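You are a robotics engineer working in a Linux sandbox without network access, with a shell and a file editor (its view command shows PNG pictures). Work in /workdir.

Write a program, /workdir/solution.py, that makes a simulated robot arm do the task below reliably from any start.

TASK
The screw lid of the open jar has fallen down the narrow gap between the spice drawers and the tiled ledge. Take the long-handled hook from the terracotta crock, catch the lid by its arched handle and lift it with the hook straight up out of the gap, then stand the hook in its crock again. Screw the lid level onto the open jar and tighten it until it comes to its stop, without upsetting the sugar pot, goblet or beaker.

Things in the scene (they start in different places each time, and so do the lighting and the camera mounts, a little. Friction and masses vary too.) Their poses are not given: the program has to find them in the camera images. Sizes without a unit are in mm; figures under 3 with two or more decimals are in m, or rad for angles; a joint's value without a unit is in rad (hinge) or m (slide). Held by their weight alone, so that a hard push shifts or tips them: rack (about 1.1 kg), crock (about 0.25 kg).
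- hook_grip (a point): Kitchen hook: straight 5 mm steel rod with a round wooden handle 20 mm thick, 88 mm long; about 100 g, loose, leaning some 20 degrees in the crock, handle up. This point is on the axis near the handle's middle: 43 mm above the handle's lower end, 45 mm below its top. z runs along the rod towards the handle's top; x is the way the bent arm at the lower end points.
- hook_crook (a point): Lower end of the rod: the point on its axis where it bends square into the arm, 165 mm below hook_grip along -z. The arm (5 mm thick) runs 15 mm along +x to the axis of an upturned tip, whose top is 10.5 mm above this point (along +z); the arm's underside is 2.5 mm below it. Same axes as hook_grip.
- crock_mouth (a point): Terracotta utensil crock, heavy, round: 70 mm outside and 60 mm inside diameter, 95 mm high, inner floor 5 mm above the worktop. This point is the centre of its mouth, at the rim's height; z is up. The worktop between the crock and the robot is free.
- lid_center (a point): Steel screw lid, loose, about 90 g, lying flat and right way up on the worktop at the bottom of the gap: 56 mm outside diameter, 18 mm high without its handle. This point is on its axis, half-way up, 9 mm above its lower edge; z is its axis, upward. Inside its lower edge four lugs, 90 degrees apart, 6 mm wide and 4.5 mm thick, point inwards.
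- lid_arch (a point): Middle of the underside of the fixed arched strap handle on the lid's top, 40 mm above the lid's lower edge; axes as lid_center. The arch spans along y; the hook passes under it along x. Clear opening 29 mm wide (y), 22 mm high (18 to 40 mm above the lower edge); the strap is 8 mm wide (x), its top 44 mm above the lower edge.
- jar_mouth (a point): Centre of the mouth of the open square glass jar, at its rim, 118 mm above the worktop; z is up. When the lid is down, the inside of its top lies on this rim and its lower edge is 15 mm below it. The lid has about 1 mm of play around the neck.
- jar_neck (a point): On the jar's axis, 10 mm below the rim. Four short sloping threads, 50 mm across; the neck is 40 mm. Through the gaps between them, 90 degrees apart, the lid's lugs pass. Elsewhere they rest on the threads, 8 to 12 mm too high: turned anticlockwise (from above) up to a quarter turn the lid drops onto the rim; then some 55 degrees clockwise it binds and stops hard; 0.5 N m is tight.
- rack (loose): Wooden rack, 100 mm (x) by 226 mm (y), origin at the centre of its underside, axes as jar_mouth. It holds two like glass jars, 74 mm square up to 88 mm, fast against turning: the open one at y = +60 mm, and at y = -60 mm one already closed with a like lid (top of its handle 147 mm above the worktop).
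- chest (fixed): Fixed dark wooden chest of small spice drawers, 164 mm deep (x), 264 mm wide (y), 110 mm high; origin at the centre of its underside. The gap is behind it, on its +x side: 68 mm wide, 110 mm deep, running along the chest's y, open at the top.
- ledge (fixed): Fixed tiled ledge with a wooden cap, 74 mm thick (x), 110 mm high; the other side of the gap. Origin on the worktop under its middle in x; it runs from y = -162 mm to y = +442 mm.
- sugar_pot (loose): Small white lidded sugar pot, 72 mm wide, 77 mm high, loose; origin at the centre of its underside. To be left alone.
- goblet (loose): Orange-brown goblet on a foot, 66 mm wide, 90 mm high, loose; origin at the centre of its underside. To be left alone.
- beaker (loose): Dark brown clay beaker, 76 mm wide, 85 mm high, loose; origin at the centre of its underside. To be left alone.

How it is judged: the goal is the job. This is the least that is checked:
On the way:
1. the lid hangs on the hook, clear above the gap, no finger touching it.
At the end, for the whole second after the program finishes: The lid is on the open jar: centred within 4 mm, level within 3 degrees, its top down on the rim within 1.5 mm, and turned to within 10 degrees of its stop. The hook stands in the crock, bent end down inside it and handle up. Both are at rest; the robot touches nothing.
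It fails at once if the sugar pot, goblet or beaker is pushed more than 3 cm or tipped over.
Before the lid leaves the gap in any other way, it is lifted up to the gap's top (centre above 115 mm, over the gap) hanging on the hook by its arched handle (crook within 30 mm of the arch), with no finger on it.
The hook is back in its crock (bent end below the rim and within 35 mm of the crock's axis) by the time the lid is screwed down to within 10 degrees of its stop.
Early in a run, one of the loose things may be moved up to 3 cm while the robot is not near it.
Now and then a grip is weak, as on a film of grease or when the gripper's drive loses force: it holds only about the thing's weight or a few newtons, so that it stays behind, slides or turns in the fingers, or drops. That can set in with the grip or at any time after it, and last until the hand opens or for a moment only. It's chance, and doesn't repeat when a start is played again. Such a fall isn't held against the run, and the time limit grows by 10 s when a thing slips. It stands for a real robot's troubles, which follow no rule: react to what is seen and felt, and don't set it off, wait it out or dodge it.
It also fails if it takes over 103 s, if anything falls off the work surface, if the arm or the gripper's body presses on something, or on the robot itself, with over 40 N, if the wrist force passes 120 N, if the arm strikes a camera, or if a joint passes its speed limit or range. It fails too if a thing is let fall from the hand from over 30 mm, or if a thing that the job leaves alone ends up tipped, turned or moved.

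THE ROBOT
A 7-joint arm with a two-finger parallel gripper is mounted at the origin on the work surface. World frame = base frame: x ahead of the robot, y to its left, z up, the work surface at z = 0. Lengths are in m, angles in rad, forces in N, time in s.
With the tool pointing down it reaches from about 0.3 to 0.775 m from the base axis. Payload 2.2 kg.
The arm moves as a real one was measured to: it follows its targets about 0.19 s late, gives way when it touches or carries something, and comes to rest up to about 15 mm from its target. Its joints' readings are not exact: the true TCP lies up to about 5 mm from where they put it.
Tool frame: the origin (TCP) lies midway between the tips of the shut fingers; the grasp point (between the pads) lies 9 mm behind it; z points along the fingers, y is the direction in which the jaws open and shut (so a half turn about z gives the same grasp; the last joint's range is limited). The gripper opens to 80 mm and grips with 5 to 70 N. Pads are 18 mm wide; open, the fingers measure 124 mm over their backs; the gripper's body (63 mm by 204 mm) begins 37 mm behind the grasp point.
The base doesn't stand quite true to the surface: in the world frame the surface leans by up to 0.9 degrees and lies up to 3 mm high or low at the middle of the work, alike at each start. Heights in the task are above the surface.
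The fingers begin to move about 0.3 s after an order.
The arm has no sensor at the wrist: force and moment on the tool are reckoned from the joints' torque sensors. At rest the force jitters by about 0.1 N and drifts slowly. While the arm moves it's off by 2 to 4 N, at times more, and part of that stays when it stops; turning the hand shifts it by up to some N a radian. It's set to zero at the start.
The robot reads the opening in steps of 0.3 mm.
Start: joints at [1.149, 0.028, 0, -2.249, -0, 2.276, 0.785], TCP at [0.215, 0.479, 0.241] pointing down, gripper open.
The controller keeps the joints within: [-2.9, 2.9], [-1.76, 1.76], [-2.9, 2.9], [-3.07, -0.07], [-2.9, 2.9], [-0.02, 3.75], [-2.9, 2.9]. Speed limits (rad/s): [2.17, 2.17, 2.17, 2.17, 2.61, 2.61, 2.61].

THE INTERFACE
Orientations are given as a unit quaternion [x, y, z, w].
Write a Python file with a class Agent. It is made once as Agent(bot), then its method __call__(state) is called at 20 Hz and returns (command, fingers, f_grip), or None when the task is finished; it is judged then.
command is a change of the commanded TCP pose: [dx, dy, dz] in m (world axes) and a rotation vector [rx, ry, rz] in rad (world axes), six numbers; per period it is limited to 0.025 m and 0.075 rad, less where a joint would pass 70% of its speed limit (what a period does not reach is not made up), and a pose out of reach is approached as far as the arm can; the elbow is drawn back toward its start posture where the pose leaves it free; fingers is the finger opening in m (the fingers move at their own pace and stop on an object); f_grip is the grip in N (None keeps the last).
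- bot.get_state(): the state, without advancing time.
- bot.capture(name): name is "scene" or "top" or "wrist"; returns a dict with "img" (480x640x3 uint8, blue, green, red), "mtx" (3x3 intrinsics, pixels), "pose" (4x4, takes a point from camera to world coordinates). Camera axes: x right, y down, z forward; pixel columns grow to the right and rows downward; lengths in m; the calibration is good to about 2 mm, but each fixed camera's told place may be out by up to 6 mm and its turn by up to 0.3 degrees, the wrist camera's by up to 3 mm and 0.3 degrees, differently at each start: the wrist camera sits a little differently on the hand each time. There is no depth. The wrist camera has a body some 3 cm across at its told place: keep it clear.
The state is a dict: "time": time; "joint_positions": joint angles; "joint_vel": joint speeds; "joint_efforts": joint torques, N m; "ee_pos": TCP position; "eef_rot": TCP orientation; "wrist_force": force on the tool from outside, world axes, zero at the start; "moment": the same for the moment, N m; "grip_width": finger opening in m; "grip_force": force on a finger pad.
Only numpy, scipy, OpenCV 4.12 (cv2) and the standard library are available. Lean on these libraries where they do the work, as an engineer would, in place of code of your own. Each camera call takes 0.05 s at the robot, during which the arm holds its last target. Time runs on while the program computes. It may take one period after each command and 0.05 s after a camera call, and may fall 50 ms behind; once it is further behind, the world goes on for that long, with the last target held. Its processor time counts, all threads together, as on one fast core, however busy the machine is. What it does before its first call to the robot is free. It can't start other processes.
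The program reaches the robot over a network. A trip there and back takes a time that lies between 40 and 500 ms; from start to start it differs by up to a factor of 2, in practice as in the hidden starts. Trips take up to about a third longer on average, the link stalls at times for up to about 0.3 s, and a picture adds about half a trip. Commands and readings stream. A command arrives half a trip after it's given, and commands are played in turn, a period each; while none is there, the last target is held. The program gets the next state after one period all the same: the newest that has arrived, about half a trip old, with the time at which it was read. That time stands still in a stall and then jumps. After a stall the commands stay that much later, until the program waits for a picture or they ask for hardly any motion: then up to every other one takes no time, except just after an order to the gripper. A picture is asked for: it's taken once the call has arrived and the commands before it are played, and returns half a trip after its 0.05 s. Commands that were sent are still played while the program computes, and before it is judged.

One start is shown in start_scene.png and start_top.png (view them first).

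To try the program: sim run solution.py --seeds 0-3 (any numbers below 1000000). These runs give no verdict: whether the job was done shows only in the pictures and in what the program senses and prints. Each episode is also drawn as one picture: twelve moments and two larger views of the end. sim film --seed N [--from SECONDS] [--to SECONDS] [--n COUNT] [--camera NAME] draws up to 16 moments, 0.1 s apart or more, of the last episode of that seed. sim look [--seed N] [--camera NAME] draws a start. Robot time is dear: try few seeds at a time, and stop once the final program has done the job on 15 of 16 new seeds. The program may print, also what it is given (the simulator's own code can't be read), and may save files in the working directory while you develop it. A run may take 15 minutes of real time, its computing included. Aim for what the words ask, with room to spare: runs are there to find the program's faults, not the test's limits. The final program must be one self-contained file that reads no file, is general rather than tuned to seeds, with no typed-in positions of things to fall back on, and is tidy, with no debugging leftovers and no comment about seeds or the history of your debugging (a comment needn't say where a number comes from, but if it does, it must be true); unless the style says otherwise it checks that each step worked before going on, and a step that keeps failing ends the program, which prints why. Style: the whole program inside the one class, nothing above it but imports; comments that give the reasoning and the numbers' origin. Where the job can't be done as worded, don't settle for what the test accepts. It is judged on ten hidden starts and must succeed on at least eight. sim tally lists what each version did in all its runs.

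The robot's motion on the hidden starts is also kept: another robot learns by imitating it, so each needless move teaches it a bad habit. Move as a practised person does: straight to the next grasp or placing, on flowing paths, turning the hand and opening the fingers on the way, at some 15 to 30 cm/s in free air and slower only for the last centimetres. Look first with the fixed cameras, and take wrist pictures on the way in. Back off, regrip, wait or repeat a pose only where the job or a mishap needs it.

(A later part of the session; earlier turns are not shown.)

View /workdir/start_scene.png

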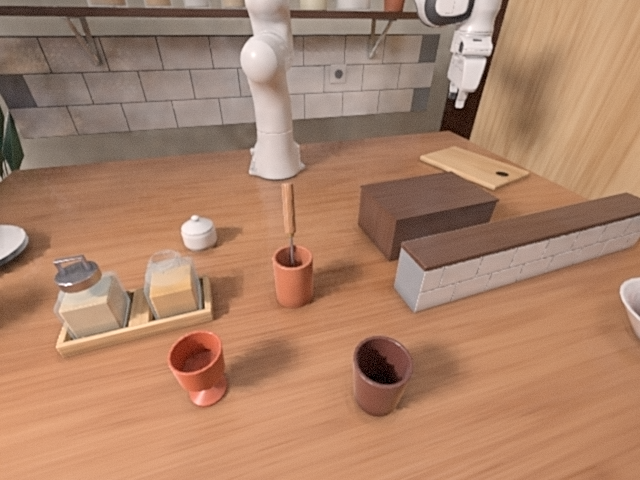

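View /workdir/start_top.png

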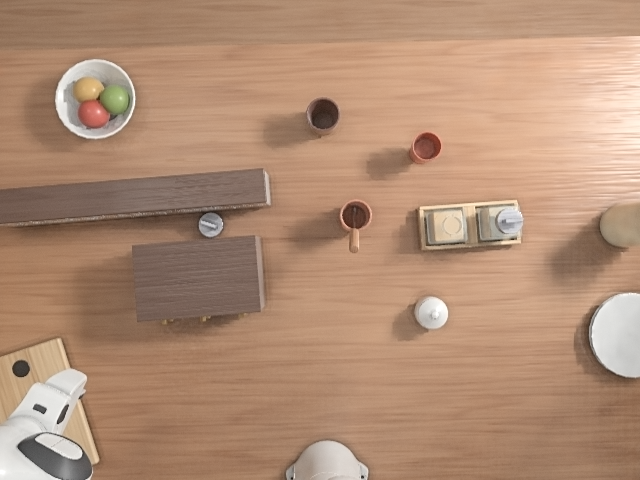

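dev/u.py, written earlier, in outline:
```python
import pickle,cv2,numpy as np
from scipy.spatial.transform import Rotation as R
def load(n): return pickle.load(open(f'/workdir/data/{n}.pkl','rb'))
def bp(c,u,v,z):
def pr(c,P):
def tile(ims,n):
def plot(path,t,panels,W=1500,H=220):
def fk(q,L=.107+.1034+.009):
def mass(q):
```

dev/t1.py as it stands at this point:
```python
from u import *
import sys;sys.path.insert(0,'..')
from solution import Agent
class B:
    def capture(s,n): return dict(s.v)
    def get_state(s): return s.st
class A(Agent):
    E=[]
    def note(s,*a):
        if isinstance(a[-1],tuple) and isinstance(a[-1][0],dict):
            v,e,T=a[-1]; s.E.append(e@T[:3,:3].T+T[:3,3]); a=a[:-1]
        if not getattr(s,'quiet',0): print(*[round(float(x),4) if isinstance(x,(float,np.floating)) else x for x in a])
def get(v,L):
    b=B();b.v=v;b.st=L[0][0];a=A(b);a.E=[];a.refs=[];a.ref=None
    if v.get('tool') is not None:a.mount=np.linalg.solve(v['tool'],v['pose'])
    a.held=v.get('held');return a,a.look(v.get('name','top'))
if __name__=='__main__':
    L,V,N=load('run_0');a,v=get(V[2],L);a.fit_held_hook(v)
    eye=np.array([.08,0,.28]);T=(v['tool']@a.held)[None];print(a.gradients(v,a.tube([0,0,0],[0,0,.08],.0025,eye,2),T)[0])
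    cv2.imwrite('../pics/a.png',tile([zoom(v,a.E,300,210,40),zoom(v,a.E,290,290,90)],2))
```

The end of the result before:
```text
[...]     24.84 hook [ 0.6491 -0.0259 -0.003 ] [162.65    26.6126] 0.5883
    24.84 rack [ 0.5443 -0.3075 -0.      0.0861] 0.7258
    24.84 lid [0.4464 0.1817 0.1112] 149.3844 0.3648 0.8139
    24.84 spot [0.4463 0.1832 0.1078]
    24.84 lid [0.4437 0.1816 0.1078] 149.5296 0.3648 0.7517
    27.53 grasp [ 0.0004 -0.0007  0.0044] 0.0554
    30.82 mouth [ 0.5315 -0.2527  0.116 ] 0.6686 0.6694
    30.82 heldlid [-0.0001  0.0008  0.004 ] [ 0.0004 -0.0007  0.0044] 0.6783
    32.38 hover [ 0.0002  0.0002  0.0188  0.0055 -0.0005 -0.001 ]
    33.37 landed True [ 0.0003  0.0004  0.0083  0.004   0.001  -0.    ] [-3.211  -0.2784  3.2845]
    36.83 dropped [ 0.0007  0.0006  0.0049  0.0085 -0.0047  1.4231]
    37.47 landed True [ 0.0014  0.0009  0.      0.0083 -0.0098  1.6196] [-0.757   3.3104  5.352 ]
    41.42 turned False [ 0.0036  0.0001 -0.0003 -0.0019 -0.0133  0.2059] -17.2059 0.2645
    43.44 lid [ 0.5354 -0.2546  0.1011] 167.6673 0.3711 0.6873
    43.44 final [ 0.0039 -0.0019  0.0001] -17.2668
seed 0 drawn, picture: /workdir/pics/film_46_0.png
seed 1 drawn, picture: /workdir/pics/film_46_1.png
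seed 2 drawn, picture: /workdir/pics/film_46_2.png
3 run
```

```bash
cd /workdir/dev; cat > scr.py <<'E'
from u import *
import sys
out=[]
for sd in sys.argv[1:]:
    L,V,N=load('run_'+sd);t0=[V[k]['t'] for n,k,e in N if n=='mouth'][0]
    L=[l for l in L if l[0]['time']>t0];t=[l[0]['time'] for l in L]
    yaw=np.degrees(np.unwrap([R.from_quat(l[0]['eef_rot']).as_euler('xyz')[2] for l in L]));yr=np.degrees(np.unwrap([np.arctan2(l[1][1,0],l[1][0,0]) for l in L]))
    p=np.array([l[0]['ee_pos'] for l in L]);pr_=np.array([l[1][:3,3] for l in L])
    plot('/tmp/p.png',t,[('seed %s yaw'%sd,np.c_[yaw,yr]),('z',np.clip(np.c_[p[:,2],pr_[:,2]],0,.13)*1000),('xy',np.clip(p-pr_,-.004,.004)[:,:2]*1000),('F',[l[0]['wrist_force'] for l in L]),('Mz',[l[0]['moment'][2] for l in L]),('grip',[[l[0]['grip_force'],l[0]['grip_width']*1000] for l in L])],W=640,H=170);out.append(cv2.imread('/tmp/p.png'))
    k=[k for n,k,e in N if n=='mouth'][0]
    out[-1]=np.vstack([out[-1],zoom(V[k],[e for n,j,e in N if j==k],270,320,160)[:640],V[-1]['img']])
cv2.imwrite('../pics/b.png',np.hstack(out))
E
python3 scr.py 0 1 2
```

View /workdir/pics/b.png

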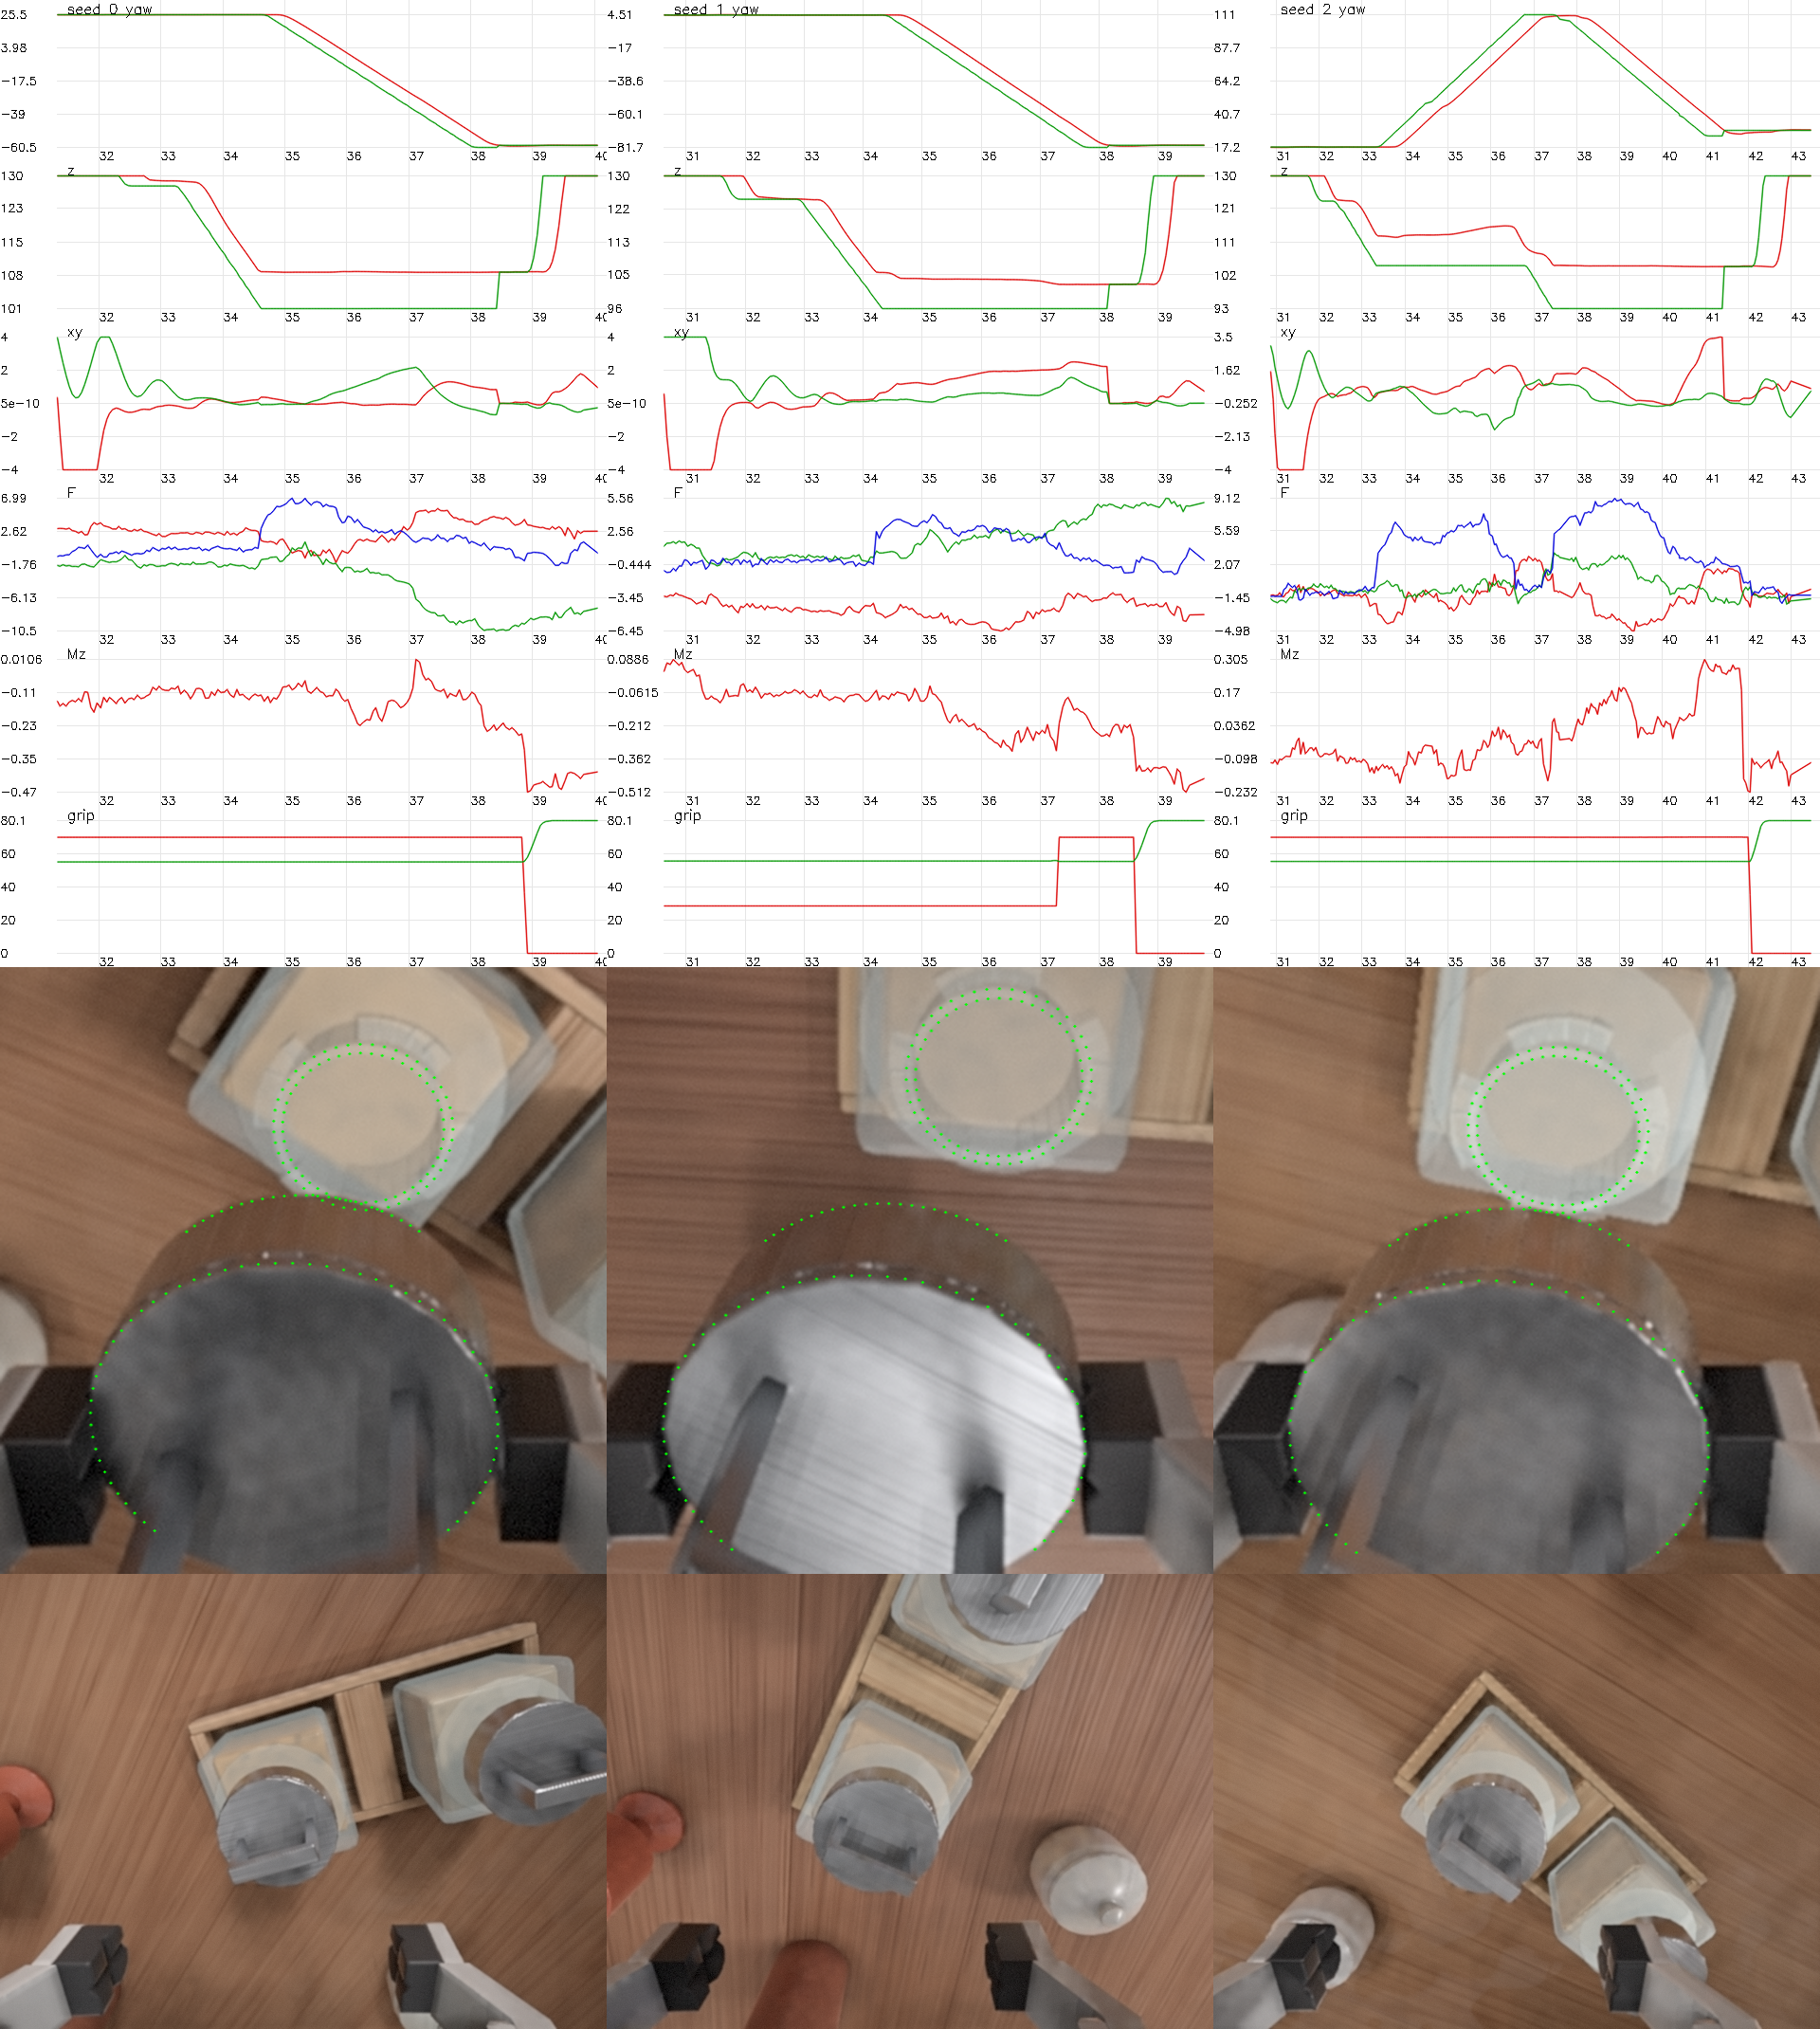

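```bash
cd /workdir/dev; cat > t2.py <<'E'
from t1 import *
L,P=load('ex1');Vs=[];ims=[]
for i in (1,2,3,4):
    P[i]['name']='top';a,v=get(P[i],L);a.quiet=1
    (c,s),=a.find_crocks(v,[.635,-.04,0],.03,0);print(c,s);Vs.append((v,c))
def place(X,c): return a.frames(c+X[:,:3],R.from_euler('ZY',np.c_[X[:,3]+np.pi,-X[:,4]]))
x0=np.array([.0135,-.001,.0075,np.radians(174.5),.44]);Es=[]
for v,c in Vs:
    eye=np.linalg.solve(place(x0[None],c)[0],v['pose'][:,3])[:3]
    Es.append(np.vstack([a.tube([0,0,.03],[0,0,.1],.0025,eye,12),a.tube([0,0,.126],[0,0,.208],.01,eye,14),a.arc(.01,.21,14),a.arc(.01,.122,8,np.arctan2(eye[1],eye[0]),1.1)]))
x,s=a.fit(lambda X:sum(a.support(v,e,place(X,c)) for (v,c),e in zip(Vs,Es)),x0,[.01,.005,.008,.1,.1],150);print(x[:3],np.degrees(x[3:]),s)
for (v,c),e,(u_,v_,h) in zip(Vs,Es,[(430,330,120),(300,215,110),(290,235,140),(100,175,140)]):
    T=place(x[None],c)[0];e=np.vstack([e,a.line([0,0,0],[.015,0,0],5),a.line([.015,0,0],[.015,0,.008],3)]);ims.append(zoom(v,[e@T[:3,:3].T+T[:3,3]],u_,v_,h,g=.7))
for sd in (0,1):
    L,V,N=load('run_%d'%sd);ims.append(zoom(V[2],[e for n,k,e in N if k==2 and n=='held'],290,280,110))
cv2.imwrite('../pics/a.png',tile(ims,3))
E
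sed -i 's/a.refs=\[\];a.ref=None/a.ref=np.eye(4)/' t1.py; python3 t2.py
```

View /workdir/pics/a.png

```text
[ 0.6368 -0.0446  0.    ] 0.7930939197540283
[ 0.6343 -0.0398  0.    ] 0.6133718490600586
[ 0.634  -0.0386 -0.    ] 0.6237640976905823
[ 0.6307 -0.0413  0.    ] 0.6199897527694702
[ 0.0129 -0.0012  0.0081] [174.5678  24.8617] 2.4590554237365723
```

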